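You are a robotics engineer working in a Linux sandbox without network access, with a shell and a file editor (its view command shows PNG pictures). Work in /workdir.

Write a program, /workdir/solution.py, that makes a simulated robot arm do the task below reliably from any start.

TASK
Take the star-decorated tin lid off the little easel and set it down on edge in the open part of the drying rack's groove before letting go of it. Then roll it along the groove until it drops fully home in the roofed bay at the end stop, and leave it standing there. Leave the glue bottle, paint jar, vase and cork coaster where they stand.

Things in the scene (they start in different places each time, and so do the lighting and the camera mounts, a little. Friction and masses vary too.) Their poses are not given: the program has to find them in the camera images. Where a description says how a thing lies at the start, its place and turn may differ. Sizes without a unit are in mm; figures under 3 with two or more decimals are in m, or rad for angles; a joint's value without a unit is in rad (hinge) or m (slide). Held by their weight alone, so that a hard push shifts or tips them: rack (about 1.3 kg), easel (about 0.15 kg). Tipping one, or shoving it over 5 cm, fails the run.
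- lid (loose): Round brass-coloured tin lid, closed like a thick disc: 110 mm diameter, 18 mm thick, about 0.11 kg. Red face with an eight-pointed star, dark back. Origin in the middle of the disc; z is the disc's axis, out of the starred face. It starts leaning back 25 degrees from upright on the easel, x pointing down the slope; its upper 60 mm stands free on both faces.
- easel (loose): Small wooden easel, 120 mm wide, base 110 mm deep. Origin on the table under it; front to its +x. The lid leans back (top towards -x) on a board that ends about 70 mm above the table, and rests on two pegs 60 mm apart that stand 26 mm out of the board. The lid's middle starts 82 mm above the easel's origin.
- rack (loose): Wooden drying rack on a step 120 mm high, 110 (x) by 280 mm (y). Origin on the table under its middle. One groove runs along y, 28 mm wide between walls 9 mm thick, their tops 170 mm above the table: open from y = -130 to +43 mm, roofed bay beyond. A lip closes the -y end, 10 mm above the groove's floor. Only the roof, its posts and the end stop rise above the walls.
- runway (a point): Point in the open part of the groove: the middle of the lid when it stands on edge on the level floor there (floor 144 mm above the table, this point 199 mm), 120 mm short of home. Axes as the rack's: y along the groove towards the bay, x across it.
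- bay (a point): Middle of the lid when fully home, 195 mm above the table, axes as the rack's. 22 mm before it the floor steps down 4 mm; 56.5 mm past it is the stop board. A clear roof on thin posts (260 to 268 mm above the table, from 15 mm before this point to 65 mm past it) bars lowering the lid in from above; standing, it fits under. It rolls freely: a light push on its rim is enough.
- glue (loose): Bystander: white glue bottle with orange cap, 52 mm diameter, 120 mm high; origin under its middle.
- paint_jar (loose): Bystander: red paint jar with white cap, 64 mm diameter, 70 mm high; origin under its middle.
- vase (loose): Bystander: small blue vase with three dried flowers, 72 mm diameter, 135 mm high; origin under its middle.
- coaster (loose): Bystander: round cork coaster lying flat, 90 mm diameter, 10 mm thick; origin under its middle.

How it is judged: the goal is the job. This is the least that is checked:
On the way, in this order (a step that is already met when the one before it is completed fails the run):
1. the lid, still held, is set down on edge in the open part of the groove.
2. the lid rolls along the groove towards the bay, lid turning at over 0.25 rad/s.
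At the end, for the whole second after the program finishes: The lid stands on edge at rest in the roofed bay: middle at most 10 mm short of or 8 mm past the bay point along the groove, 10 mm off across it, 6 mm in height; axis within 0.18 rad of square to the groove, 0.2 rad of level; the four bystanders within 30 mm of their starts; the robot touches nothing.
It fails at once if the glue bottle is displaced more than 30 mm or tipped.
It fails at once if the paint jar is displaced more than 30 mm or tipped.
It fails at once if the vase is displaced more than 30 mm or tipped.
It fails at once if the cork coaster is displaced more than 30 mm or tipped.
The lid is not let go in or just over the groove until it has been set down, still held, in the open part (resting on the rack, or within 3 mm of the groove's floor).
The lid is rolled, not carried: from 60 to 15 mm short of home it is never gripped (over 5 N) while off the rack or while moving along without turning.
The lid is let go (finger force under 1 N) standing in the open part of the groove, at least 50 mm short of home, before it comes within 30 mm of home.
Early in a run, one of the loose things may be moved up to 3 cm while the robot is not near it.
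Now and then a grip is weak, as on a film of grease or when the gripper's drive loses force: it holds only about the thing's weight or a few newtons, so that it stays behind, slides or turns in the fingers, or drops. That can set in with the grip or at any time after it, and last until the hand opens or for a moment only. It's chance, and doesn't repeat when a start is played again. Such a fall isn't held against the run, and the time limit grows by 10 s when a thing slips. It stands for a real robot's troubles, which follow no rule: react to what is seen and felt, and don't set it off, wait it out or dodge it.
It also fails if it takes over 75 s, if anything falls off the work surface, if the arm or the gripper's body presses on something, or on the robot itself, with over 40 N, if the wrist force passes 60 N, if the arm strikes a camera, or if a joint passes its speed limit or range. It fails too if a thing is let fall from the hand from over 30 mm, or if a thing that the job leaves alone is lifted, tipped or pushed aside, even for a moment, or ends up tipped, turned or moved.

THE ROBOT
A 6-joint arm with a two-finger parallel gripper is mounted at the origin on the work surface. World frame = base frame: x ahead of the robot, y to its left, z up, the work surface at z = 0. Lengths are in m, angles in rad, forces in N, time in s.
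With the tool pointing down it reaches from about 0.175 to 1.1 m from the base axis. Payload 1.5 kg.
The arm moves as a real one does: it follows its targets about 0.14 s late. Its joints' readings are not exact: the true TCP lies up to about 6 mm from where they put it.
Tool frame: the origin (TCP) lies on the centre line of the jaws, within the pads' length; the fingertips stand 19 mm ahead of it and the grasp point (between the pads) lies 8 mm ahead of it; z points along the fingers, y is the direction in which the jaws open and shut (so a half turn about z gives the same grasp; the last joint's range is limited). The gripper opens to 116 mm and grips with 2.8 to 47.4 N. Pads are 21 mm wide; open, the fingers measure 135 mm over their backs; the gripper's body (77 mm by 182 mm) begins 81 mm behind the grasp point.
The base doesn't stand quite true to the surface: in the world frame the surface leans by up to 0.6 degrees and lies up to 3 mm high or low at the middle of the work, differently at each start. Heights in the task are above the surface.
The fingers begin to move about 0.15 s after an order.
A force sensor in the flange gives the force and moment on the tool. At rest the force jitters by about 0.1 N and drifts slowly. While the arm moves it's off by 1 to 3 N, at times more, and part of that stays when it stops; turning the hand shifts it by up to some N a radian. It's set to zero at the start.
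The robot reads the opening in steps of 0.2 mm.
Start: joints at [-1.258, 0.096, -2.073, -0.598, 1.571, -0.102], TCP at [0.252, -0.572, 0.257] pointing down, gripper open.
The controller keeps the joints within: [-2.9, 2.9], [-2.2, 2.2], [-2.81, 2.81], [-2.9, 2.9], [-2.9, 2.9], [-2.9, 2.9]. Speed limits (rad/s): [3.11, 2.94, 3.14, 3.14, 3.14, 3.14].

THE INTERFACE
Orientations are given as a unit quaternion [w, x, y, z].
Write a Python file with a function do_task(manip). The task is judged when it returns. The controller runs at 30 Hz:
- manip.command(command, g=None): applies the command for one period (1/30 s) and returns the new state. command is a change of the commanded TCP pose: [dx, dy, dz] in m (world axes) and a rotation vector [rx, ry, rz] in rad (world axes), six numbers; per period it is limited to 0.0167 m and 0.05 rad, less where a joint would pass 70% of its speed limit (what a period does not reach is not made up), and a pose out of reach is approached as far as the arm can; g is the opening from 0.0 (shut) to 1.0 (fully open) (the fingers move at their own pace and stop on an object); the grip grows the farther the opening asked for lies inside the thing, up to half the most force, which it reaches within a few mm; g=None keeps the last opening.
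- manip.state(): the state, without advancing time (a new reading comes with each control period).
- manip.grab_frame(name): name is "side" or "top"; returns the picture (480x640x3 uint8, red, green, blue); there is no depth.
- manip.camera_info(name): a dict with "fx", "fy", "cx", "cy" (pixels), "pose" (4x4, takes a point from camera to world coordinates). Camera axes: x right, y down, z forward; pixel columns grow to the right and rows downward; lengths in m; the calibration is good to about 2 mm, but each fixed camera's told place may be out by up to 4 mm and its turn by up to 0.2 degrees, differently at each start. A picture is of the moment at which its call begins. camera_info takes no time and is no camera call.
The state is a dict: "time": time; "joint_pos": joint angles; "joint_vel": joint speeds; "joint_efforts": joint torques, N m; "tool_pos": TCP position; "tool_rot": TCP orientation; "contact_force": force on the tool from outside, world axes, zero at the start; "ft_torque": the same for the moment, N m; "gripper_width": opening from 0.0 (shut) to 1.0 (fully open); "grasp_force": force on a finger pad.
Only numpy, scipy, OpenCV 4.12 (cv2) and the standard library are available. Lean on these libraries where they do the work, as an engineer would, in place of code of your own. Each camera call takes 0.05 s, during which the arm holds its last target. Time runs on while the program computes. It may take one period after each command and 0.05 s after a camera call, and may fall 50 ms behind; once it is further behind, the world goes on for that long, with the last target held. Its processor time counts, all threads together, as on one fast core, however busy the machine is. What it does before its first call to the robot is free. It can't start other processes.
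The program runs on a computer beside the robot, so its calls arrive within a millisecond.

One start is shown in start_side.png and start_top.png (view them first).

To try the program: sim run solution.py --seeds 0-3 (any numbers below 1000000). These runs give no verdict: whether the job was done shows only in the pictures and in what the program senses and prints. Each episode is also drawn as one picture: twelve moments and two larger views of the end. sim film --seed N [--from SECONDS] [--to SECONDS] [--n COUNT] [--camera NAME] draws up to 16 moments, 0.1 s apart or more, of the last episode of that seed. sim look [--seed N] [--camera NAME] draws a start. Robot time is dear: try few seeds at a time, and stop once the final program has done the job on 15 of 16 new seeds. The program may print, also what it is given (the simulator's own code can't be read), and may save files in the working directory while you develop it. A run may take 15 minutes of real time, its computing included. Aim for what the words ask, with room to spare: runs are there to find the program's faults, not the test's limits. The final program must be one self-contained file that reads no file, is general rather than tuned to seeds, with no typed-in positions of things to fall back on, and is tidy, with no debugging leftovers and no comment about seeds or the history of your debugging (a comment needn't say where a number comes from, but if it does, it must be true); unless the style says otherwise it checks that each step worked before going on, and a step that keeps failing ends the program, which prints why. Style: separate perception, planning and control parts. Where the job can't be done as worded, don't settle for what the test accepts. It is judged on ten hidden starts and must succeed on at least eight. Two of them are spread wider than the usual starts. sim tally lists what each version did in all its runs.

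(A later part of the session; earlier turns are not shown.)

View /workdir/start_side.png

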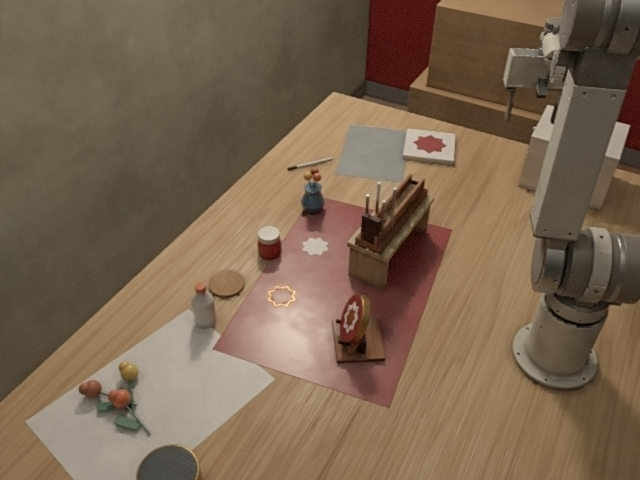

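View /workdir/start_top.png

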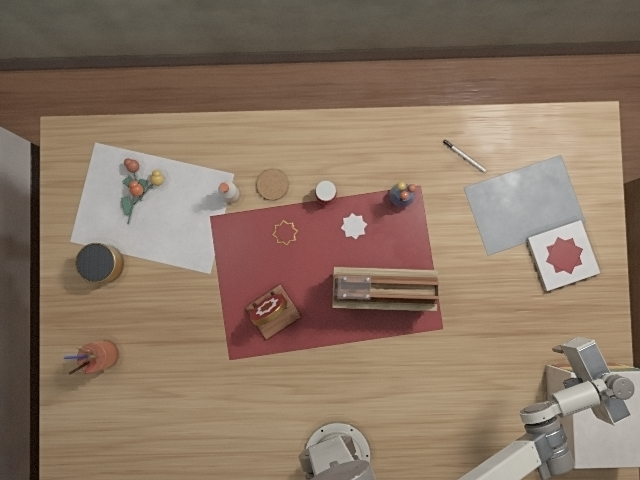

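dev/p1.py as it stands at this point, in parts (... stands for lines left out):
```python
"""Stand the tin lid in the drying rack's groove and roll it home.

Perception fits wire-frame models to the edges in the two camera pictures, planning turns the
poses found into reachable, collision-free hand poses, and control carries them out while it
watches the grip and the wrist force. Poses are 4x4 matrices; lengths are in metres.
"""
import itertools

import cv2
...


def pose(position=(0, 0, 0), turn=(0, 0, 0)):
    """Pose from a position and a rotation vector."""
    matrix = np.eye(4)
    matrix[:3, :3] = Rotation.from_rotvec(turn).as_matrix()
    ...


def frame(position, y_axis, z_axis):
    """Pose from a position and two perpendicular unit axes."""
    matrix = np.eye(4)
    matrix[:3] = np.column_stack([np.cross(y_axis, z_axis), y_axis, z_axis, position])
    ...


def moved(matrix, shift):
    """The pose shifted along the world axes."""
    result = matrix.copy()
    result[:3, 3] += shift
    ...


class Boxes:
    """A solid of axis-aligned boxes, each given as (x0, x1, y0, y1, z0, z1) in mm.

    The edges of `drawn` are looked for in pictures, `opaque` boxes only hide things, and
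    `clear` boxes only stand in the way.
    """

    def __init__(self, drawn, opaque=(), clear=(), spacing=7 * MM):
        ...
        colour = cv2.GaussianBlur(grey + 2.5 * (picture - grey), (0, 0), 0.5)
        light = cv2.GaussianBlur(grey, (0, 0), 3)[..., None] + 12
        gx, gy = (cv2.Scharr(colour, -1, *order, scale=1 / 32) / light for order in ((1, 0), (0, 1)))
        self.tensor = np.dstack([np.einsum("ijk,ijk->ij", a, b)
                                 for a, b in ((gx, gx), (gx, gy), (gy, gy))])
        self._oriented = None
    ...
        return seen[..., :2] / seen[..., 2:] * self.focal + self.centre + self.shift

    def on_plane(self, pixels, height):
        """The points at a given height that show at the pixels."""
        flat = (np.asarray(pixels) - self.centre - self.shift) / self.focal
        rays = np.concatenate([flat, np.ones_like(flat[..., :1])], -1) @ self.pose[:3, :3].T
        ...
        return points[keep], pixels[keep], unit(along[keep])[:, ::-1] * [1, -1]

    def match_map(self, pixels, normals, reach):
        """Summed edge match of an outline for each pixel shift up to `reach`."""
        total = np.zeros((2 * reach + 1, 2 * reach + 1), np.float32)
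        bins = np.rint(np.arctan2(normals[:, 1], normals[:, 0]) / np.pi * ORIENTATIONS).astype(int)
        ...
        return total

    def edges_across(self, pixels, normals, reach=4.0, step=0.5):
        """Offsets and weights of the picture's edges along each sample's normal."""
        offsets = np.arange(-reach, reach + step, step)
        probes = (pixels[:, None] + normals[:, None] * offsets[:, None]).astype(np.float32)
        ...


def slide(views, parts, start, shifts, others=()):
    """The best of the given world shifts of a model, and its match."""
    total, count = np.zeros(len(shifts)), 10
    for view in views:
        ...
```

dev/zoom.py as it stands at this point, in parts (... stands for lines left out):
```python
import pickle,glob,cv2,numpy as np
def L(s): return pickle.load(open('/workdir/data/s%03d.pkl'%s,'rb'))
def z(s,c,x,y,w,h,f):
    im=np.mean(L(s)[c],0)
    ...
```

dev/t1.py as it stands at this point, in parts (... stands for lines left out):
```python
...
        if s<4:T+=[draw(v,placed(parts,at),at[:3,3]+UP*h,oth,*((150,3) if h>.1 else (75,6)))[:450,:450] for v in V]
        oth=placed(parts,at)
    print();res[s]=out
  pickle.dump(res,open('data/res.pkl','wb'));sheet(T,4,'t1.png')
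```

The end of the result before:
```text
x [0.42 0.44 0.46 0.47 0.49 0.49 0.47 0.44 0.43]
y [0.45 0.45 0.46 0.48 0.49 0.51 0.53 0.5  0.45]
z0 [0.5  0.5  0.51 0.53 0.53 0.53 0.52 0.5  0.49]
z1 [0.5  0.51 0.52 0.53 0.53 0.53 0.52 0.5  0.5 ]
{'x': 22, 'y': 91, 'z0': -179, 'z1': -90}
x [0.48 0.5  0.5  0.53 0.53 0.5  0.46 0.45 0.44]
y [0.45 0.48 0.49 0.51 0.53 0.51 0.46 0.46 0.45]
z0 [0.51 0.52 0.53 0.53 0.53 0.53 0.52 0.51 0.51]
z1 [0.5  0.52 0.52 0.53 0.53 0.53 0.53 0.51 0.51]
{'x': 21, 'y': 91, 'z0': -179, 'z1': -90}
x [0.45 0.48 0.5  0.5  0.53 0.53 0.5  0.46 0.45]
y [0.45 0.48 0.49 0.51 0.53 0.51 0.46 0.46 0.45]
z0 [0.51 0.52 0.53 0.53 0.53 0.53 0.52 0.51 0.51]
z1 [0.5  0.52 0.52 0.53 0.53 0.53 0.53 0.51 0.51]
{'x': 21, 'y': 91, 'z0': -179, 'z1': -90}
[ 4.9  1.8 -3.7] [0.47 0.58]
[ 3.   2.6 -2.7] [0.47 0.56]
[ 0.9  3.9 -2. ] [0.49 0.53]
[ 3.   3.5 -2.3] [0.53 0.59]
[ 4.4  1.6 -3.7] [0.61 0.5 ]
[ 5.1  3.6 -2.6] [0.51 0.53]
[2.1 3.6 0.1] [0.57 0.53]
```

```bash
cd /workdir; cat > solution.py <<'E'
"""Stand the tin lid in the drying rack's groove and roll it home.

Perception fits wire-frame models to the edges in the two camera pictures. The hand is fitted in
the same pictures, which cancels the errors of the camera mounts and of the joint readings.
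Planning turns the poses found into reachable, collision-free hand paths, and control follows them
while it watches the grip and the wrist force. Poses are 4x4 matrices; lengths are in metres.
"""
import itertools

import cv2
import numpy as np
from scipy.spatial.transform import Rotation

cv2.setNumThreads(1)

# ======================================================================================
# Geometry
# ======================================================================================

MM = 1e-3
UP = np.array([0.0, 0.0, 1.0])
LID_RADIUS, LID_THICKNESS = 55 * MM, 18 * MM
LID_LEAN = np.radians(25)
WALL_TOP_Z, ROLLING_Z, BAY_Z = 170 * MM, 199 * MM, 195 * MM
LIP_Y, RUNWAY_Y, STEP_Y, BAY_Y = -98 * MM, -55 * MM, 43 * MM, 65 * MM    # of the lid's middle
MAX_OPENING, PAD_WIDTH = 116 * MM, 21 * MM
GRASP_AHEAD, TIP_AHEAD = 8 * MM, 19 * MM
SHOULDER_ASIDE, SHOULDER_Z = 0.0639, 0.287
UPPER_ARM, FOREARM, WRIST_LINK, TOOL_LENGTH = 0.4728, 0.4937, 0.1685, 0.2223


class TaskError(Exception):
    """The job cannot go on."""


class StepFailed(TaskError):
    """A step did not work, but may be tried again."""


def pose(position=(0, 0, 0), turn=(0, 0, 0)):
    """Pose from a position and a rotation vector."""
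    matrix = np.eye(4)
    matrix[:3, :3] = cv2.Rodrigues(np.array(turn, float))[0]
    matrix[:3, 3] = position
    return matrix


def frame(position, y_axis, z_axis):
    """Pose from a position and two perpendicular unit axes."""
    matrix = np.eye(4)
    matrix[:3] = np.column_stack([np.cross(y_axis, z_axis), y_axis, z_axis, position])
    return matrix


def moved(matrix, shift):
    """The pose shifted along the world axes."""
    result = matrix.copy()
    result[:3, 3] += shift
    return result


def apply(matrix, points):
    return np.asarray(points) @ matrix[:3, :3].T + matrix[:3, 3]


def local(matrix, points):
    return (np.asarray(points) - matrix[:3, 3]) @ matrix[:3, :3]


def unit(vector):
    return vector / np.linalg.norm(vector, axis=-1, keepdims=True)


def difference(start, end):
    """World shift and rotation vector that take one pose to another."""
    turn = Rotation.from_matrix(end[:3, :3] @ start[:3, :3].T).as_rotvec()
    return np.r_[end[:3, 3] - start[:3, 3], turn]


def advanced(start, change):
    """The pose after a world shift and rotation vector."""
    result = pose(turn=change[3:]) @ start
    result[:3, 3] = start[:3, 3] + change[:3]
    return result


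def span(reach, step):
    return np.arange(-round(reach / step), round(reach / step) + 1) * step


def grid(*axes):
    return np.stack(np.meshgrid(*axes, indexing="ij"), -1).reshape(-1, len(axes))


def placed(parts, at):
    """(solid, pose) parts given in a frame, expressed in the world."""
    return [(solid, at @ inner) for solid, inner in parts]


class Boxes:
    """A solid of axis-aligned boxes, each given as (x0, x1, y0, y1, z0, z1) in mm.

    The edges of `drawn` boxes are looked for in pictures, `opaque` boxes only hide things, and
    `clear` boxes only stand in the way.
    """

    def __init__(self, drawn=(), opaque=(), clear=(), spacing=7 * MM):
        limits = np.array([*drawn, *opaque, *clear], float).reshape(-1, 3, 2) * MM
        self.low, self.high = limits[..., 0], limits[..., 1]
        self.hiding = len(drawn) + len(opaque)
        self.bulk = np.vstack([grid(*(np.linspace(a, b, int((b - a) / (25 * MM)) + 2) for a, b in box))
                               for box in limits])
        points, tangents = [np.empty((0, 3))], [np.empty((0, 3))]
        for box, axis in itertools.product(limits[:len(drawn)], range(3)):
            count = int(np.ptp(box[axis]) / spacing)
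            if count >= 2:
                spans = list(box)
                spans[axis] = box[axis, 0] + np.ptp(box[axis]) * (np.arange(count) + 0.5) / count
                points.append(grid(*spans))
                tangents.append(np.tile(np.eye(3)[axis], (4 * count, 1)))
        self.points, self.tangents = np.vstack(points), np.vstack(tangents)

    def edges(self, _eye):
        """Points on the edges and the edges' directions (all in the solid's frame)."""
        return self.points, self.tangents

    def hides(self, points, eye):
        """Which of the points the solid hides from the eye."""
        points = np.ascontiguousarray(points.T)
        inverse = 1 / (eye[:, None] - points + 1e-12)
        first = (self.low[:self.hiding, :, None] + 0.2 * MM - points) * inverse
        second = (self.high[:self.hiding, :, None] - 0.2 * MM - points) * inverse
        enter, leave = np.minimum(first, second).max(1), np.maximum(first, second).min(1)
        return (leave > np.maximum(enter, 0)).any(0)

    def distance(self, points):
        points = np.ascontiguousarray(points.T)
        gaps = np.maximum(self.low[..., None] - points, points - self.high[..., None])
        return np.linalg.norm(np.maximum(gaps, 0), axis=1).min(0)


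class Disc:
    """A cylinder about z, centred on its origin, with the same methods as Boxes."""

    def __init__(self, radius, thickness, count=64):
        self.radius, self.half = radius, thickness / 2
        angle, height = grid(np.arange(count) * 2 * np.pi / count, [-self.half, self.half]).T
        self.points = np.column_stack([radius * np.cos(angle), radius * np.sin(angle), height])
        self.tangents = np.column_stack([-np.sin(angle), np.cos(angle), 0 * angle])
        self.bulk = self.points

    def edges(self, eye):
        aside = self.radius * unit(np.cross(UP, eye + 1e-9))
        contour = [side * aside + UP * height
                   for side in (-1, 1) for height in np.linspace(-0.7, 0.7, 6) * self.half]
        return np.vstack([self.points, contour]), np.vstack([self.tangents, [UP] * len(contour)])

    def hides(self, points, eye):
        ray = eye - points + 1e-12
        faces = (np.array([[-1], [1]]) * (self.half - 0.2 * MM) - points[:, 2]) / ray[:, 2]
        a = (ray[:, :2] ** 2).sum(1)
        b = (ray[:, :2] * points[:, :2]).sum(1)
        c = (points[:, :2] ** 2).sum(1) - (self.radius - 0.2 * MM) ** 2
        root = np.sqrt(np.maximum(b * b - a * c, 0))
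        enter = np.maximum(faces.min(0), (-b - root) / a)
        leave = np.minimum(faces.max(0), (-b + root) / a)
        return leave > np.maximum(enter, 0)

    def distance(self, points):
        radial = np.linalg.norm(points[:, :2], axis=1) - self.radius
        return np.hypot(np.maximum(radial, 0), np.maximum(np.abs(points[:, 2]) - self.half, 0))


HERE = np.eye(4)
LID = Disc(LID_RADIUS - 1 * MM, LID_THICKNESS)    # the edge that shows lies just inside the rim
RACK = Boxes(
    drawn=[(-55, 55, -140, 140, 106, 120),                                   # step
           (-50, 50, -133, -116, 0, 106), (-50, 50, 116, 133, 0, 106),       # legs
           (-35, 35, -135, 135, 120, 139),                                   # plinth
           (-23, -14, -135, 121, 139, 170), (14, 23, -135, 121, 139, 170),   # walls
           (-23, 23, 121, 132, 139, 222)],                                   # stop board
    opaque=[(-14, 14, -135, 43, 139, 144)],                                  # floor
    clear=[(-28, 28, 50, 130, 170, 268)])                                    # roof and posts
RACK_SKETCH = Boxes(drawn=[(-55, 55, -140, 140, 119, 120), (-35, 35, -135, 135, 138, 139)])
EASEL = Boxes(drawn=[(-68, 42, -60, 60, 0, 10)],                             # base, from the lid
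              opaque=[(-12, 2, -50, 50, 10, 55)], clear=[(-30, 36, -55, 55, 10, 45)])
LID_ON_EASEL = pose((0, 0, 82 * MM), (0, np.pi / 2 - LID_LEAN, 0))
RACK_PARTS, LID_PARTS, EASEL_PARTS = [(RACK, HERE)], [(LID, HERE)], [(EASEL, HERE)]
DISPLAY_PARTS = [(EASEL, HERE), (LID, LID_ON_EASEL)]

HAND_BODY = Boxes(drawn=[(-21.5, 21.5, -91, 91, -179, -90)],
                  opaque=[(-56, -21, -14, 14, -112, -73), (-28, 28, -28, 28, -270, -180)],
                  clear=[(-15, 15, -70, 70, -90, -73)])
FINGER = Boxes(drawn=[(-10.5, 10.5, -4.75, 4.75, -73, 19)])
FOREARM_LINK = Boxes(opaque=[(-40, 40, -100, -20, 0, 450), (-48, 48, -125, -15, 445, 540)])
WRIST = Boxes(opaque=[(-42, 42, -18, 18, -42, 42), (-30, 30, -30, 30, 42, 195)])


def hand_parts(opening):
    aside = opening / 2 + 4.75 * MM
    return [(HAND_BODY, HERE), (FINGER, pose((0, aside, 0))), (FINGER, pose((0, -aside, 0)))]


def lid_in_groove(rack, along):
    """Pose of the lid standing in the groove at a given y of the rack."""
    height = np.interp(along, [STEP_Y, BAY_Y], [ROLLING_Z, BAY_Z])
    return rack @ pose((0, along, height), (0, np.pi / 2, 0))


TOOL_ON_FLANGE = frame((0, 0, 0), (0, -1, 0), (1, 0, 0))


def link_frames(q):
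    """Frames of the forearm, the wrist link and the tool at the given joint angles."""
    shoulder = pose(turn=UP * q[0]) @ pose((0, SHOULDER_ASIDE, SHOULDER_Z), (0, q[1], 0))
    elbow = shoulder @ pose((0, 0, UPPER_ARM), (0, -q[2], 0))
    wrist = elbow @ pose((0, 0, FOREARM), (0, q[3], 0))
    flange = wrist @ pose((0, 0, WRIST_LINK), UP * (q[4] - np.pi / 2)) @ pose((TOOL_LENGTH, 0, 0), (q[5], 0, 0))
    return elbow, wrist, flange @ TOOL_ON_FLANGE


def arm_parts(q):
    return list(zip((FOREARM_LINK, WRIST), link_frames(q)))


def joints_for(tool):
    """Elbow-up joint angles for a tool pose; NaN if it is out of reach."""
    with np.errstate(invalid="ignore"):
        x, y, z = tool[:3, 3] - TOOL_LENGTH * tool[:3, 2]
        base = np.arctan2(y, x) - np.arcsin(SHOULDER_ASIDE / np.hypot(x, y))
        outward, sideways = np.array([[np.cos(base), np.sin(base), 0], [-np.sin(base), np.cos(base), 0]])
        pitch = np.arctan2(-tool[2, 2], tool[:3, 2] @ outward)
        out = outward[:2] @ (x, y) - WRIST_LINK * np.sin(pitch)
        up = z - SHOULDER_Z - WRIST_LINK * np.cos(pitch)
        bend = np.arccos((out ** 2 + up ** 2 - UPPER_ARM ** 2 - FOREARM ** 2) / (2 * UPPER_ARM * FOREARM))
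        lean = np.arctan2(out, up) - np.arctan2(FOREARM * np.sin(bend), UPPER_ARM + FOREARM * np.cos(bend))
        link = outward * np.sin(pitch) + UP * np.cos(pitch)
        return np.array([base, lean, -bend, pitch - lean - bend, np.arccos(-tool[:3, 2] @ sideways),
                         np.arctan2(-link @ tool[:3, 1], link @ tool[:3, 0])])


# ======================================================================================
# Perception
# ======================================================================================

ORIENTATIONS = 12
ON_TABLE = np.array([0.01, 0.01, 0, 0.003, 0.003, 0.1])
RACK_MATCH, EASEL_MATCH, HAND_MATCH, LID_MATCH = 0.4, 0.33, 0.3, 0.3


class View:
    """One camera's picture with its edge maps. `shift` corrects the calibration, in pixels."""

    def __init__(self, picture, info):
        self.picture = picture
        self.pose = np.array(info["pose"])
        self.focal = np.array([info["fx"], info["fy"]])
        self.centre = np.array([info["cx"], info["cy"]])
        self.shift = np.zeros(2)
        grey = cv2.cvtColor(picture, cv2.COLOR_RGB2GRAY)[..., None]
        colour = cv2.GaussianBlur(grey + 2.5 * (picture - grey), (0, 0), 0.5)
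        light = cv2.GaussianBlur(grey, (0, 0), 3)[..., None] + 12
        gx, gy = (cv2.Scharr(colour, -1, *order, scale=1 / 32) / light for order in ((1, 0), (0, 1)))
        self.tensor = np.dstack([np.einsum("ijk,ijk->ij", a, b) for a, b in ((gx, gx), (gx, gy), (gy, gy))])
        self.oriented = self._oriented_edges()

    def _oriented_edges(self):
        """Per edge orientation, a map of how much each pixel stands out as such an edge."""
        xx, xy, yy = cv2.split(self.tensor)
        energy = xx + yy + 1e-9
        strength = np.sqrt(energy) / (np.sqrt(energy) + 0.06)
        cosine, sine = (xx - yy) / energy, 2 * xy / energy
        maps = []
        for angle in np.arange(ORIENTATIONS) * 2 * np.pi / ORIENTATIONS:
            aligned = np.maximum(cv2.addWeighted(cosine, np.cos(angle), sine, np.sin(angle), 0), 0)
            raw = aligned * aligned * strength
            maps.append(cv2.GaussianBlur(raw, (0, 0), 0.7) - 0.5 * cv2.blur(raw, (9, 9)))
        return maps

    def project(self, points):
        seen = local(self.pose, points)
        return seen[..., :2] / seen[..., 2:] * self.focal + self.centre + self.shift

    def on_plane(self, pixels, height):
        """The points at a given height that show at the pixels."""
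        flat = (np.asarray(pixels) - self.centre - self.shift) / self.focal
        rays = np.concatenate([flat, np.ones_like(flat[..., :1])], -1) @ self.pose[:3, :3].T
        return self.pose[:3, 3] + rays * (height - self.pose[2, 3]) / rays[..., 2:]

    def colours(self, points):
        probes = self.project(points).astype(np.float32)[None]
        return cv2.remap(self.picture, probes, None, cv2.INTER_LINEAR)[0]

    def outline(self, parts, others=()):
        """Visible edge samples of the parts: their points, pixels and normals in the picture."""
        eye = self.pose[:3, 3]
        edges = [(*solid.edges(local(at, eye)), at) for solid, at in parts]
        points = np.vstack([apply(at, points) for points, _, at in edges])
        tangents = np.vstack([tangents @ at[:3, :3].T for _, tangents, at in edges])
        for solid, at in (*parts, *others):
            shown = ~solid.hides(local(at, points), local(at, eye))
            points, tangents = points[shown], tangents[shown]
        pixels = self.project(points)
        along = self.project(points + tangents * MM) - pixels
        size = np.array(self.picture.shape[1::-1])
        keep = ((pixels > 2) & (pixels < size - 3)).all(1) & (np.linalg.norm(along, axis=1) > 0.1)
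        return points[keep], pixels[keep], unit(along[keep])[:, ::-1] * [1, -1]

    def match_map(self, pixels, normals, reach):
        """Summed edge match of an outline for each pixel shift up to `reach`."""
        total = np.zeros((2 * reach + 1, 2 * reach + 1), np.float32)
        bins = np.rint(np.arctan2(normals[:, 1], normals[:, 0]) / np.pi * ORIENTATIONS).astype(int)
        for (u, v), which in zip(np.rint(pixels).astype(int).tolist(), (bins % ORIENTATIONS).tolist()):
            patch = self.oriented[which][max(v - reach, 0):v + reach + 1, max(u - reach, 0):u + reach + 1]
            top, left = max(reach - v, 0), max(reach - u, 0)
            total[top:top + patch.shape[0], left:left + patch.shape[1]] += patch
        return total

    def edges_across(self, pixels, normals, reach=4.0, step=0.5):
        """Offsets and weights of the picture's edges along each sample's normal."""
        offsets = np.arange(-reach, reach + step, step)
        probes = (pixels[:, None] + normals[:, None] * offsets[:, None]).astype(np.float32)
        xx, xy, yy = cv2.split(cv2.remap(self.tensor, probes, None, cv2.INTER_CUBIC))
        nx, ny = normals[:, :1], normals[:, 1:]
        across = np.sqrt(np.maximum(xx * nx * nx + 2 * xy * nx * ny + yy * ny * ny, 1e-12))
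        aligned = np.clip(across ** 2 / np.maximum(xx + yy, 1e-9), 0, 1)[:, 1:-1] ** 4
        before, here, after = across[:, :-2], across[:, 1:-1], across[:, 2:]
        peak = (here > before) & (here >= after)
        fine = np.where(peak, (after - before) / np.maximum(2 * (2 * here - before - after), 1e-9), 0)
        return offsets[1:-1] + step * fine, peak * aligned * here ** 2 / (here ** 2 + 0.03 ** 2)


def refine(views, parts, start, spread, others=(), shift_spread=0.0):
    """Pull a model onto the nearest edges; returns its pose and the share of its outline matched.

    `spread` is how far the pose may be expected to change along and about its own axes.
    With a `shift_spread` the last view's calibration shift is fitted as well.
    """
    scale = np.r_[spread, shift_spread, shift_spread]
    at, total = start, np.zeros(8)
    for widths in ((1.6, 1.3, 1.0), (1.0, 0.8, 0.7), (0.6, 0.6, 0.6)):
        samples = []
        for view in views:
            points, pixels, normals = view.outline(placed(parts, at), others)
            if len(points):
                axes = at[:3, :3].T[:, None]
                motions = np.vstack([axes + 0 * points, np.cross(axes, points - at[:3, 3])])
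                slopes = ((view.project(points + 1e-5 * motions) - pixels) * normals).sum(-1).T / 1e-5
                rows = np.hstack([slopes, normals * (view is views[-1])]) * scale
                samples.append((rows, *view.edges_across(pixels, normals)))
        if not samples:
            return at, 0.0
        rows, offsets, weights = map(np.vstack, zip(*samples))
        step = np.zeros(8)
        for width in np.repeat(widths, 2):
            near = weights * np.exp(-0.5 * ((offsets - (rows @ step)[:, None]) / width) ** 2)
            share = near / (near.sum(1, keepdims=True) + 0.25)
            step = np.linalg.solve(rows.T @ (rows * share.sum(1)[:, None]) + np.eye(8),
                                   rows.T @ (share * offsets).sum(1) - total)
        total += step
        change = step * scale
        at = at @ pose(change[:3], change[3:6])
        views[-1].shift = views[-1].shift + change[6:]
    return at, near.max(1).sum() / (len(near) + 20)


def slide(views, parts, start, shifts, others=()):
    """The best of the given world shifts of a model, and its match."""
    total, count = np.zeros(len(shifts)), 20
    for view in views:
        _, pixels, normals = view.outline(placed(parts, start), others)
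        moves = view.project(start[:3, 3] + shifts) - view.project(start[:3, 3])
        reach = int(np.abs(moves).max()) + 2
        probes = (moves + reach).astype(np.float32)[None]
        total += cv2.remap(view.match_map(pixels, normals, reach), probes, None, cv2.INTER_LINEAR)[0]
        count += len(pixels)
    return moved(start, shifts[total.argmax()]), total.max() / count


def best(fits):
    return max(fits, key=lambda fit: fit[1])


def scan_table(top, parts, height, turns, keep, taken=()):
    """Likely poses, anywhere in front of the robot, of a thing that stands on the table."""
    found, reach = [], 80
    lattice = grid(span(reach, 1), span(reach, 1))[:, ::-1]
    for x, y in grid([0.35, 0.7], [-0.4, 0.0, 0.4]):
        middle = np.array([x, y, height])
        spots = top.on_plane(top.project(middle) + lattice, height)
        free = np.ones(len(spots), bool)
        for solid, at in taken:
            free &= solid.distance(local(at, spots * [1, 1, 0] + UP * 0.11)) > 0.02
        for turn in turns:
            at = pose((x, y, 0), UP * turn)
            _, pixels, normals = top.outline(placed(parts, at))
            match = top.match_map(pixels[::2], normals[::2], reach).ravel() * free / len(pixels)
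            found.append((match.max(), moved(at, spots[match.argmax()] - middle)))
    chosen = []
    for _, at in sorted(found, key=lambda item: -item[0]):
        if len(chosen) < keep and not any(
                np.linalg.norm(at[:3, 3] - other[:3, 3]) < 0.02 and at[:3, 0] @ other[:3, 0] > 0.98
                for other in chosen):
            chosen.append(at)
    return chosen


def fit_standing(views, parts, guess):
    """Fit a thing that stands on the table to the top view, and shift the side view to agree."""
    top, side = views
    shifts = grid(span(20 * MM, 1.5 * MM), span(20 * MM, 1.5 * MM), [0])
    at, _ = best(slide([top], parts, guess @ pose(turn=UP * turn), shifts) for turn in span(0.06, 0.03))
    at, _ = refine([top], parts, at, ON_TABLE)
    side.shift = np.zeros(2)
    _, pixels, normals = side.outline(placed(parts, at))
    side.shift = np.array(cv2.minMaxLoc(side.match_map(pixels, normals, 9))[3]) - 9.0
    return (*refine(views, parts, at, ON_TABLE, shift_spread=3), side.shift)


def roof_end_first(top, rack):
    """The rack's pose turned so that +y points to its grey, roofed end."""
    def greyness(at):
        patch = grid(span(12 * MM, 4 * MM), np.linspace(65, 115, 10) * MM, [268 * MM])
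        red, _, blue = top.colours(apply(at, patch)).mean(0)
        return blue / (red + 1)
    return max(rack, rack @ pose(turn=UP * np.pi), key=greyness)


def find_rack(views):
    """The rack's pose, its match and the side view's shift."""
    guesses = scan_table(views[0], [(RACK_SKETCH, HERE)], 0.13, np.arange(-np.pi / 2, np.pi / 2, 0.06), 3)
    return best(fit_standing(views, RACK_PARTS, roof_end_first(views[0], at)) for at in guesses)


def track_standing(views, parts, last, others=()):
    """Find again a thing on the table that may have been moved a little."""
    shifts = grid(span(39 * MM, 1.5 * MM), span(39 * MM, 1.5 * MM), [0])
    at, _ = best(slide(views, parts, last @ pose(turn=UP * turn), shifts, others) for turn in span(0.12, 0.04))
    return refine(views, parts, at, ON_TABLE, others, shift_spread=0.3)


def find_easel(views, rack):
    """The pose of the easel with the lid on it, and its match."""
    others = placed(RACK_PARTS, rack)
    guesses = scan_table(views[0], DISPLAY_PARTS, 0.05, np.arange(-np.pi, np.pi, 0.12), 6, others)
    shifts = grid(span(15 * MM, 1.5 * MM), span(15 * MM, 1.5 * MM), [0])
    rough = [best(slide(views, DISPLAY_PARTS, at @ pose(turn=UP * turn), shifts, others) for turn in span(0.06, 0.06))
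             for at in guesses]
    return best(refine(views, DISPLAY_PARTS, at, ON_TABLE, others) for at, _ in rough)


def find_hand(views, tool, opening, others):
    """Where the pictures show the hand that the joint readings put at `tool`."""
    parts = hand_parts(opening)
    at, _ = slide(views, parts, tool, grid(*[span(19.5 * MM, 1.5 * MM)] * 3), others)
    return refine(views, parts, at, [0.01] * 3 + [0.001] * 3, others)


def find_held_lid(views, expected, others):
    """The lid between the jaws, where it can only have slid within its own plane."""
    shifts = grid(span(45 * MM, 1.5 * MM), span(45 * MM, 1.5 * MM), [0]) @ expected[:3, :3].T
    at, _ = slide(views, LID_PARTS, expected, shifts, others)
    return refine(views, LID_PARTS, at, [0.005, 0.005, 0.0003, 0.002, 0.002, 0], others)


def find_lid_in_groove(views, rack, others):
    """The lid standing somewhere along the groove."""
    others = [*others, *placed(RACK_PARTS, rack)]
    shifts = grid(span(4 * MM, 2 * MM), span(6 * MM, 1.5 * MM), [0]) @ rack[:3, :3].T
    rough = [slide(views, LID_PARTS, lid_in_groove(rack, along), shifts, others)
             for along in np.linspace(LIP_Y, BAY_Y, 15)]
    return best(refine(views, LID_PARTS, at, [0.0005, 0.005, 0.003, 0.02, 0.02, 0], others)
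                for at, _ in sorted(rough, key=lambda fit: -fit[1])[:3])


# ======================================================================================
# Planning
# ======================================================================================

JOINT_RANGE = np.array([2.8, 2.1, 2.74, 2.8, 2.8, 2.8])
APPROACH_OPENING = 60 * MM
PUSH_OPENING = 2 * MM
PUSH_TIP_Z = WALL_TOP_Z + 9 * MM
PUSH_TILT = np.radians(22)


def reachable(q):
    return bool(np.all(np.abs(q) < JOINT_RANGE))


def straight(start, end):
    """Poses along the straight line between two poses."""
    change = difference(start, end)
    count = int(max(np.linalg.norm(change[:3]) / 0.02, np.linalg.norm(change[3:]) / 0.08)) + 2
    return [advanced(start, change * share) for share in np.linspace(0, 1, count)]


def swing(start, end):
    """Poses along the straight line in joint space between two poses."""
    first, last = joints_for(start), joints_for(end)
    return [link_frames(q)[2] for q in np.linspace(first, last, int(np.abs(last - first).max() / 0.05) + 2)]


def clearance(path, carried, obstacles):
    """Least distance of the hand's parts and the arm from the obstacles; -1 if out of reach."""
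    points = []
    for tool in path:
        q = joints_for(tool)
        if not reachable(q):
            return -1.0
        points += [apply(at, solid.bulk) for solid, at in placed(carried, tool) + arm_parts(q)]
    points = np.vstack(points)
    points = points[points[:, 2] < 0.33]
    gaps = [points[:, 2], *(solid.distance(local(at, points)) for solid, at in obstacles)]
    return min(gap.min(initial=0.06) for gap in gaps)


def plan_transit(start, goal, carried, obstacles):
    """Paths that lead from one pose to another, over the obstacles if need be."""
    wanted = min(0.03, 0.8 * clearance([start, goal], carried, obstacles))
    if wanted > 0:
        for height in (0, 0.26, 0.3, 0.34, 0.38, 0.42, 0.48):
            lifted, above = (moved(at, UP * max(height - at[2, 3], 0)) for at in (start, goal))
            if reachable(joints_for(lifted)) and reachable(joints_for(above)):
                paths = [straight(start, lifted), swing(lifted, above), straight(above, goal)]
                if clearance(sum(paths, []), carried, obstacles) >= wanted:
                    return paths
    raise StepFailed("found no free way for the hand")


def face_grasps(lid):
    """Grasps of a standing lid by its faces: (cost, grasp pose, pose to come from and go to)."""
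    axis = lid[:3, 2]
    upward = unit(UP - axis * axis[2])
    for roll, side in itertools.product(span(np.radians(50), np.radians(10)), (1, -1)):
        outward = upward * np.cos(roll) + np.cross(axis, upward) * np.sin(roll)
        tip_radius = (8 * MM + PAD_WIDTH / 2 * abs(np.sin(roll))) / np.cos(roll)
        grasp = frame(lid[:3, 3] + outward * (tip_radius + TIP_AHEAD), side * axis, -outward)
        yield abs(roll), grasp, moved(grasp, upward * 70 * MM)


def choose_grasp(options, opening, obstacles, joints):
    """The grasp with most room around the hand and in the joints, and least turning."""
    def price(option):
        cost, grasp, above = option
        room = clearance([grasp, above], [(HAND_BODY, HERE)], obstacles)
        if room < 8 * MM or clearance([grasp, above], hand_parts(opening), obstacles) < 2 * MM:
            return np.inf
        q = np.array([joints_for(grasp), joints_for(above)])
        cramped = np.maximum(np.abs(q).max(0) - (JOINT_RANGE - 0.12), 0).sum()
        return cost + 8 * cramped + 40 * max(0.025 - room, 0) + 0.04 * np.abs(q[1] - joints).max()
    lowest, option = min(((price(option), option) for option in options), key=lambda item: item[0])
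    if np.isinf(lowest):
        raise StepFailed("found no free grasp on the lid")
    return option[1:]


def plan_set_down(rack, held, opening, obstacles, joints):
    """Hand pose that stands the lid, at `held` in the tool frame, on the runway; and one above."""
    options = []
    for side in (1, -1):
        tool = frame((0, 0, 0), side * rack[:3, 0], -rack[:3, 2])
        tool[:3, 3] = lid_in_groove(rack, RUNWAY_Y)[:3, 3] - tool[:3, :3] @ held[:3, 3]
        options.append((0.1 * (side < 0), tool, moved(tool, UP * 55 * MM)))
    return choose_grasp(options, opening, obstacles, joints)


def pushing_pose(rack, along, side):
    """Hand pose whose leading fingertip corner touches the rim of a lid at y = `along`.

    The touch is below the lid's middle, where the rim's rubbing on the finger brakes it least.
    """
    ahead = rack[:3, 1] * np.cos(PUSH_TILT) + rack[:3, 2] * np.sin(PUSH_TILT)
    pointing = rack[:3, 1] * np.sin(PUSH_TILT) - rack[:3, 2] * np.cos(PUSH_TILT)
    height = PUSH_TIP_Z + PAD_WIDTH * np.sin(PUSH_TILT)
    corner = apply(rack, (0, along - np.sqrt(LID_RADIUS ** 2 - (ROLLING_Z - height) ** 2), height))
    return frame(corner - ahead * PAD_WIDTH / 2 - pointing * TIP_AHEAD, side * rack[:3, 0], pointing)


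# ======================================================================================
# Control
# ======================================================================================

RATE = 30
TURN_SPEED, JOINT_SPEED = 1.3, 1.6
BUMP_FORCE = 14.0


class Robot:
    """The arm, hand and cameras. Poses are in the frame that the pictures define."""

    def __init__(self, manip):
        self.manip = manip
        self.state = manip.state()
        self.offset = np.zeros(3)    # where the pictures show the hand, less where the joints put it
        self.commanded = self.tool
        self.forces = [self.state["contact_force"]] * 3

    @property
    def tool(self):
        turn = Rotation.from_quat(self.state["tool_rot"], scalar_first=True).as_rotvec()
        return pose(self.state["tool_pos"] + self.offset, turn)

    @property
    def joints(self):
        return np.array(self.state["joint_pos"])

    @property
    def opening(self):
        return self.state["gripper_width"] * MAX_OPENING

    @property
    def force(self):
        return np.mean(self.forces, axis=0)

    def parts(self):
        return arm_parts(self.joints) + placed(hand_parts(self.opening), self.tool)

    def correct(self, seen):
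        """Take note of where the hand really is."""
        shift = seen[:3, 3] - self.tool[:3, 3]
        self.offset = self.offset + shift
        self.commanded = moved(self.commanded, shift)

    def look(self):
        """The top and the side view."""
        views = []
        for name in ("top", "side"):
            picture = np.mean([self.manip.grab_frame(name) for _ in range(2)], axis=0, dtype=np.float32)
            views.append((picture, self.manip.camera_info(name)))
        self.state = self.manip.state()
        return [View(*view) for view in views]

    def tick(self, target=None, opening=None):
        """One control period."""
        target = self.commanded if target is None else target
        change = difference(self.commanded, target)
        change /= max(1, np.linalg.norm(change[:3]) / 0.016, np.linalg.norm(change[3:]) / 0.048)
        self.state = self.manip.command(change, None if opening is None else opening / MAX_OPENING)
        self.commanded = advanced(self.commanded, change)
        self.forces = self.forces[1:] + [self.state["contact_force"]]

    def wait(self, seconds):
        for _ in range(round(seconds * RATE)):
            self.tick()

    def follow(self, path, speed=0.35, stop=None, ramp=0.35):
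        """Move along a path. Returns False if `stop()` ended the move early."""
        steps = np.array([difference(a, b) for a, b in zip(path, path[1:])])
        turns = np.abs(np.diff([joints_for(at) for at in path], axis=0)).max(1)
        times = np.nanmax([np.linalg.norm(steps[:, :3], axis=1) / speed, turns / JOINT_SPEED,
                           np.linalg.norm(steps[:, 3:], axis=1) / TURN_SPEED], axis=0)
        if times.sum() < 1e-3:
            return True
        window = np.hanning(round(ramp * RATE) + 3)
        progress = np.cumsum(np.convolve(np.ones(int(times.sum() * RATE) + 1), window)[1:-1])
        for place in np.interp(progress / progress[-1], np.r_[0, np.cumsum(times)] / times.sum(), range(len(path))):
            index = min(int(place), len(steps) - 1)
            self.tick(advanced(path[index], steps[index] * (place - index)))
            if stop is not None and stop():
                return False
        return True

    def go(self, goal, speed=0.35, stop=None, ramp=0.35):
        return self.follow(straight(self.commanded, goal), speed, stop, ramp)

    def press(self, goal, speed, limit, stop=None):
        """Move straight until a force of `limit` opposes the move. Returns whether one did."""
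        direction = unit(goal[:3, 3] - self.commanded[:3, 3])
        rest, sag = self.force, self.commanded[:3, 3] - self.tool[:3, 3]

        def touched():
            extra = self.force - rest
            return -extra @ direction > limit or np.linalg.norm(extra) > BUMP_FORCE

        def ended():
            return touched() or (stop is not None and stop())

        if self.go(goal, speed, ended, ramp=0.2):
            for _ in range(6):
                self.tick()
                if ended():
                    break
        contact = touched()
        if contact:
            lead = (self.commanded[:3, 3] - self.tool[:3, 3] - sag) @ direction
            self.tick(moved(self.commanded, -direction * lead))
        return contact

    def set_opening(self, opening):
        """Move the fingers and wait until they have stopped."""
        widths = []
        while len(widths) < 9 or (np.ptp(widths[-4:]) > 0.3 * MM and len(widths) < 2 * RATE):
            self.tick(opening=opening)
            widths.append(self.opening)


class Job:
    """The steps of the task, each checked before the next."""

    def __init__(self, manip):
        self.robot = Robot(manip)
        self.side_shift = np.zeros(2)
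        self.rack = self.easel = self.lid = self.held = self.views = None

    def report(self, text):
        print(f"{self.robot.state['time']:5.1f} s  {text}")

    def obstacles(self):
        return placed(RACK_PARTS, self.rack) + placed(EASEL_PARTS, self.easel)

    def look(self):
        self.views = self.robot.look()
        self.views[1].shift = self.side_shift

    def survey(self):
        self.look()
        self.rack, match, self.side_shift = find_rack(self.views)
        if match < RACK_MATCH:
            raise StepFailed("cannot see the rack")
        self.views[1].shift = self.side_shift
        self.easel, match2 = find_easel(self.views, self.rack)
        if match2 < EASEL_MATCH:
            raise StepFailed("cannot see the lid on its easel")
        self.lid = self.easel @ LID_ON_EASEL
        self.report(f"rack at {self.rack[:2, 3].round(3)} {match:.2f}, easel at {self.easel[:2, 3].round(3)} {match2:.2f}")

    def register_hand(self):
        robot = self.robot
        seen, match = find_hand(self.views, robot.tool, robot.opening, arm_parts(robot.joints) + self.obstacles())
        if match < HAND_MATCH:
            raise StepFailed("cannot see the hand")
        robot.correct(seen)
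        self.report(f"hand {(robot.offset / MM).round(1)} {match:.2f} shift {self.views[1].shift.round(1)}")

    def travel(self, goal, carried, obstacles, stop=None):
        return all(self.robot.follow(path, stop=stop)
                   for path in plan_transit(self.robot.commanded, goal, carried, obstacles))

    def lost_lid(self):
        return self.robot.opening < LID_THICKNESS - 4 * MM

    def pick(self):
        robot = self.robot
        robot.tick(opening=APPROACH_OPENING)
        for _ in range(3):
            grasp, above = choose_grasp(face_grasps(self.lid), APPROACH_OPENING, self.obstacles(), robot.joints)
            self.travel(above, hand_parts(APPROACH_OPENING), self.obstacles() + placed(LID_PARTS, self.lid))
            robot.wait(0.3)
            self.look()
            last = self.lid
            self.easel, match = track_standing(self.views, DISPLAY_PARTS, self.easel,
                                               robot.parts() + placed(RACK_PARTS, self.rack))
            self.lid = self.easel @ LID_ON_EASEL
            self.report(f"easel {match:.2f} {(difference(last, self.lid) / MM).round(1)}")
            if match < EASEL_MATCH:
                raise StepFailed("lost sight of the lid")
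            self.register_hand()
            if np.linalg.norm(self.lid[:3, 3] - last[:3, 3]) < 6 * MM:
                break
        grasp, above = choose_grasp(face_grasps(self.lid), APPROACH_OPENING, self.obstacles(), robot.joints)
        self.travel(above, hand_parts(APPROACH_OPENING), self.obstacles())
        robot.wait(0.2)
        if robot.press(grasp, 0.07, 6.0):
            raise StepFailed("the fingers met something on their way to the lid")
        robot.set_opening(0.0)
        self.report(f"grip {robot.opening / MM:.1f} {robot.state['grasp_force']:.1f}")
        self.held = np.linalg.inv(robot.tool) @ self.lid
        self.held = frame(self.held[:3, 3] * [1, 0, 1], (1, 0, 0), (0, 1, 0))
        robot.go(above, 0.12, self.lost_lid)
        if self.lost_lid():
            raise StepFailed("the lid slipped out of the fingers")

    def place(self):
        robot = self.robot
        carried = hand_parts(LID_THICKNESS) + [(LID, self.held)]
        down, above = plan_set_down(self.rack, self.held, LID_THICKNESS, self.obstacles(), robot.joints)
        self.travel(above, carried, self.obstacles(), self.lost_lid)
        robot.wait(0.3)
        if self.lost_lid():
            raise StepFailed("the lid slipped out of the fingers")
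        self.look()
        last = self.rack
        self.rack, match = track_standing(self.views, RACK_PARTS, self.rack,
                                          robot.parts() + [(LID, robot.tool @ self.held)])
        self.report(f"rack {match:.2f} {(difference(last, self.rack) / MM).round(1)}")
        self.register_hand()
        lid, match = find_held_lid(self.views, robot.tool @ self.held, robot.parts())
        held = np.linalg.inv(robot.tool) @ lid
        self.report(f"held {match:.2f} {(self.held[:3, 3] / MM).round(1)} {(held[:3, 3] / MM).round(1)}")
        self.held = held
        down, above = plan_set_down(self.rack, self.held, LID_THICKNESS, self.obstacles(), robot.joints)
        robot.go(moved(down, UP * 34 * MM), 0.1)
        robot.wait(0.2)
        a = robot.press(moved(down, UP * 7 * MM), 0.025, 4.0, self.lost_lid)
        b = robot.press(moved(down, -UP * 6 * MM), 0.007, 2.5, self.lost_lid)
        robot.wait(0.2)
        self.report(f"down {a} {b} {(local(self.rack, apply(robot.tool, self.held[:3, 3])) / MM).round(1)}")
        if a or self.lost_lid():
            raise StepFailed("the lid did not go down")
        robot.set_opening(50 * MM)
        robot.go(moved(robot.commanded, UP * 60 * MM), 0.2)

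    def roll(self):
        robot = self.robot
        side = np.sign(robot.tool[:3, 1] @ self.rack[:3, 0])
        start = pushing_pose(self.rack, LIP_Y - 10 * MM, side)
        robot.tick(opening=PUSH_OPENING)
        robot.go(moved(start, UP * 90 * MM))
        robot.wait(0.2)
        self.look()
        self.register_hand()
        self.lid, match = find_lid_in_groove(self.views, self.rack, robot.parts())
        self.report(f"lid {match:.2f} {(local(self.rack, self.lid[:3, 3]) / MM).round(1)}")
        a = robot.press(start, 0.1, 6.0)
        b = robot.press(pushing_pose(self.rack, BAY_Y - 10 * MM, side), 0.045, 6.0)
        robot.go(moved(pushing_pose(self.rack, RUNWAY_Y, side), UP * 30 * MM))
        robot.wait(0.4)
        self.look()
        self.lid, match = find_lid_in_groove(self.views, self.rack, robot.parts())
        self.report(f"lid {a} {b} {match:.2f} {(local(self.rack, self.lid[:3, 3]) / MM).round(1)}")

    def run(self):
        self.survey()
        self.robot.go(moved(self.robot.commanded, UP * 0.1))
        self.pick()
        self.place()
        self.roll()


def do_task(manip):
    job = Job(manip)
    try:
        job.run()
    except TaskError as error:
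        job.report(f"giving up: {error}")
E
cat > dev/util.py <<'E'
import sys,time,pickle; sys.path.insert(0,'/workdir')
from solution import *
def views(d): return [View(np.mean(d[c],0).astype(np.float32),d[c+'_info']) for c in('top','side')]
def draw(v,parts,centre,others=(),w=150,f=3):
    u=v.project(centre).round()
    im=cv2.resize(cv2.getRectSubPix((255*(v.picture/255)**.75).astype(np.uint8)[...,::-1].copy(),(w+1,w+1),tuple(u)),None,fx=f,fy=f,interpolation=cv2.INTER_CUBIC)
    if parts:
      for p in v.outline(parts,others)[1]:
        q=(p-u+w/2+.5)*f-.5; cv2.circle(im,tuple(int(round(x*16)) for x in q),14,(255,255,0),-1,cv2.LINE_AA,4)
    return im[:w*f,:w*f].copy()
def sheet(T,n,name):
    while len(T)%n:T.append(T[0]*0)
    cv2.imwrite('/workdir/pics/'+name,np.vstack([np.hstack(T[i:i+n]) for i in range(0,len(T),n)]))
E
cat > dev/t5.py <<'E'
from util import *
for _ in range(200):
    q=np.random.uniform([-1,-.5,-2.7,-1,.8,-2.8],[1,.5,-1.5,.3,2.3,2.8]);T=link_frames(q)[2]
    if np.hypot(*(T[:3,3]-TOOL_LENGTH*T[:3,2])[:2])>.2: assert np.allclose(joints_for(T),q,atol=1e-6),(q,joints_for(T))
T=[];res={}
for s in range(24):
    d=pickle.load(open('data/s%03d.pkl'%s,'rb'));t=time.process_time();V=views(d)
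    r,m,sh=find_rack(V);V[1].shift=sh;t1=time.process_time()-t;e,m2=find_easel(V,r);t2=time.process_time()-t
    e2,m3=track_standing(V,DISPLAY_PARTS,e,placed(RACK_PARTS,r))
    ob=placed(RACK_PARTS,r)+placed(EASEL_PARTS,e);t=time.process_time()
    g,a=choose_grasp(face_grasps(e@LID_ON_EASEL),.06,ob,d['state']['joint_pos']);t3=time.process_time()-t
    y=lambda a:round(np.arctan2(a[1,0],a[0,0]),2)
    print(s,r[:2,3].round(3),y(r),round(m,2),e[:2,3].round(3),y(e),round(m2,2),round(m3,2),(V[1].shift-sh).round(1),np.round([t1,t2,t3],1),joints_for(g).round(2),'roll',round(np.degrees(np.arcsin(g[:3,2]@e[:3,1]))),round(clearance([g],[(HAND_BODY,HERE)],ob),3))
    T+=[draw(v,placed(DISPLAY_PARTS,e2),e[:3,3]+UP*.05,w=76,f=3) for v in V];res[s]=(r,e,sh)
sheet(T,8,'t1.png');pickle.dump(res,open('data/res.pkl','wb'))
E
OMP_NUM_THREADS=1 python3 dev/t5.py
```

View /workdir/pics/t1.png

```text
0 [0.539 0.134] -0.29 0.63 [ 0.526 -0.253] 0.19 0.45 0.49 [-0.4  0.5] [1.4 2.5 0. ] [-0.7   0.38 -2.43 -1.52  1.91  0.73] roll 0 0.06
1 [ 0.537 -0.121] 0.27 0.63 [0.629 0.22 ] -0.43 0.5 0.54 [0.4 0.4] [1.4 2.4 0.1] [ 0.35  0.49 -2.22 -1.46  1.27 -0.84] roll 0 0.06
2 [0.594 0.213] -0.25 0.59 [ 0.467 -0.084] -0.08 0.51 0.52 [-0.1  0.4] [1.3 2.3 0. ] [-0.73  0.19 -2.57 -1.    2.36  0.68] roll 40 0.06
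3 [ 0.527 -0.244] 0.05 0.55 [0.544 0.14 ] -0.69 0.52 0.57 [0.1 0.4] [1.6 2.5 0.1] [ 0.3   0.37 -2.42 -1.47  1.21 -0.63] roll 0 0.06
4 [0.65  0.191] -0.25 0.54 [ 0.468 -0.187] -0.17 0.51 0.55 [-0.3 -0.5] [1.9 2.9 0. ] [-0.77  0.26 -2.59 -1.43  2.1   0.94] roll 20 0.06
5 [ 0.477 -0.265] -0.13 0.58 [0.589 0.083] -0.59 0.55 0.55 [-0.2  0.1] [1.4 2.3 0.1] [ 0.15  0.42 -2.38 -1.57  1.28 -0.88] roll 0 0.06
6 [0.511 0.191] -0.08 0.58 [ 0.517 -0.201] 0.11 0.52 0.54 [0.2 0.1] [1.6 2.6 0. ] [-0.62  0.37 -2.51 -1.64  1.86  0.89] roll 0 0.06
7 [ 0.397 -0.246] -0.16 0.55 [0.536 0.205] 0.05 0.46 0.48 [-0.   0.1] [1.3 2.3 0.1] [ 0.3   0.43 -2.47 -1.76  1.47 -1.35] roll 0 0.06
8 [0.412 0.178] 0.17 0.52 [ 0.484 -0.292] -0.42 0.52 0.54 [-0.3  0.1] [1.7 2.9 0.1] [-0.71  0.42 -2.5  -1.77  1.69  1.31] roll 0 0.06
9 [ 0.541 -0.096] 0.17 0.56 [0.451 0.153] 0.42 0.55 0.59 [0.3 0.5] [1.7 2.9 0. ] [-0.08  0.26 -2.67 -1.57  2.09  1.04] roll 20 0.042
10 [0.489 0.149] -0.21 0.56 [ 0.468 -0.113] 0.47 0.55 0.56 [-0.2  0. ] [1.8 3.1 0. ] [-0.61  0.16 -2.58 -1.22  2.04  0.46] roll 10 0.06
11 [0.587 0.172] -0.28 0.56 [ 0.486 -0.228] -0.71 0.52 0.53 [-0.1  0.2] [1.8 2.9 0.1] [-0.52  0.4  -2.55 -1.81  1.49 -1.4 ] roll 0 0.06
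12 [ 0.426 -0.135] -0.19 0.57 [0.544 0.281] -0.45 0.46 0.51 [0.2 0.5] [1.6 2.6 0. ] [ 0.52  0.42 -2.31 -1.43  1.21 -0.65] roll 0 0.06
13 [ 0.517 -0.27 ] -0.14 0.6 [0.565 0.266] -0.27 0.49 0.52 [0.1 0.5] [1.8 2.9 0.1] [ 0.45  0.45 -2.32 -1.54  1.29 -0.9 ] roll 0 0.06
14 [ 0.594 -0.083] 0.22 0.56 [0.638 0.251] 0.6 0.46 0.48 [-0.1 -0. ] [1.3 2.3 0. ] [ 0.23  0.52 -2.22 -1.58  1.73  1.23] roll 0 0.051
15 [0.469 0.174] -0.28 0.59 [ 0.472 -0.166] -0.42 0.46 0.49 [0.2 0.2] [1.5 2.6 0.1] [-0.17  0.41 -2.56 -1.69  0.96 -1.29] roll -30 0.057
16 [ 0.602 -0.302] -0.09 0.55 [0.419 0.243] 0.6 0.54 0.57 [-0.4  0.4] [1.5 2.7 0. ] [-0.02  0.21 -2.56 -1.06  2.36  0.74] roll 40 0.06
17 [0.472 0.216] -0.08 0.58 [ 0.465 -0.069] 0.35 0.52 0.55 [0.2 0.5] [1.7 3.  0. ] [-0.58  0.14 -2.58 -1.11  2.12  0.55] roll 20 0.06
18 [ 0.533 -0.094] -0.25 0.54 [0.527 0.18 ] 0.31 0.56 0.6 [ 0.4 -0.2] [1.3 2.3 0. ] [ 0.19  0.42 -2.52 -1.81  1.62  1.46] roll 0 0.06
19 [ 0.523 -0.133] -0.26 0.6 [0.429 0.136] 0.21 0.54 0.56 [-0.1 -0.2] [1.3 2.2 0. ] [ 0.65  0.32 -2.56 -1.17  0.63 -0.85] roll -50 0.06
20 [ 0.546 -0.169] 0.01 0.57 [0.423 0.154] 0.21 0.51 0.55 [-0.1  0.4] [1.3 2.3 0. ] [ 0.69  0.3  -2.54 -1.07  0.63 -0.78] roll -50 0.06
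21 [0.515 0.13 ] -0.25 0.6 [ 0.596 -0.16 ] -0.24 0.53 0.56 [-0.4  0.2] [1.4 2.3 0. ] [-0.39  0.46 -2.38 -1.71  1.64  1.43] roll 0 0.06
22 [ 0.428 -0.116] 0.09 0.58 [0.529 0.198] 0.22 0.47 0.53 [0.3 0.7] [1.2 2.1 0. ] [ 0.25  0.43 -2.5  -1.79  1.56 -1.55] roll 0 0.031
23 [0.565 0.283] -0.23 0.64 [ 0.603 -0.084] 0.28 0.45 0.5 [-0.5 -0.5] [1.2 2.1 0. ] [-0.35  0.43 -2.39 -1.61  1.82  0.99] roll 0 0.06
```

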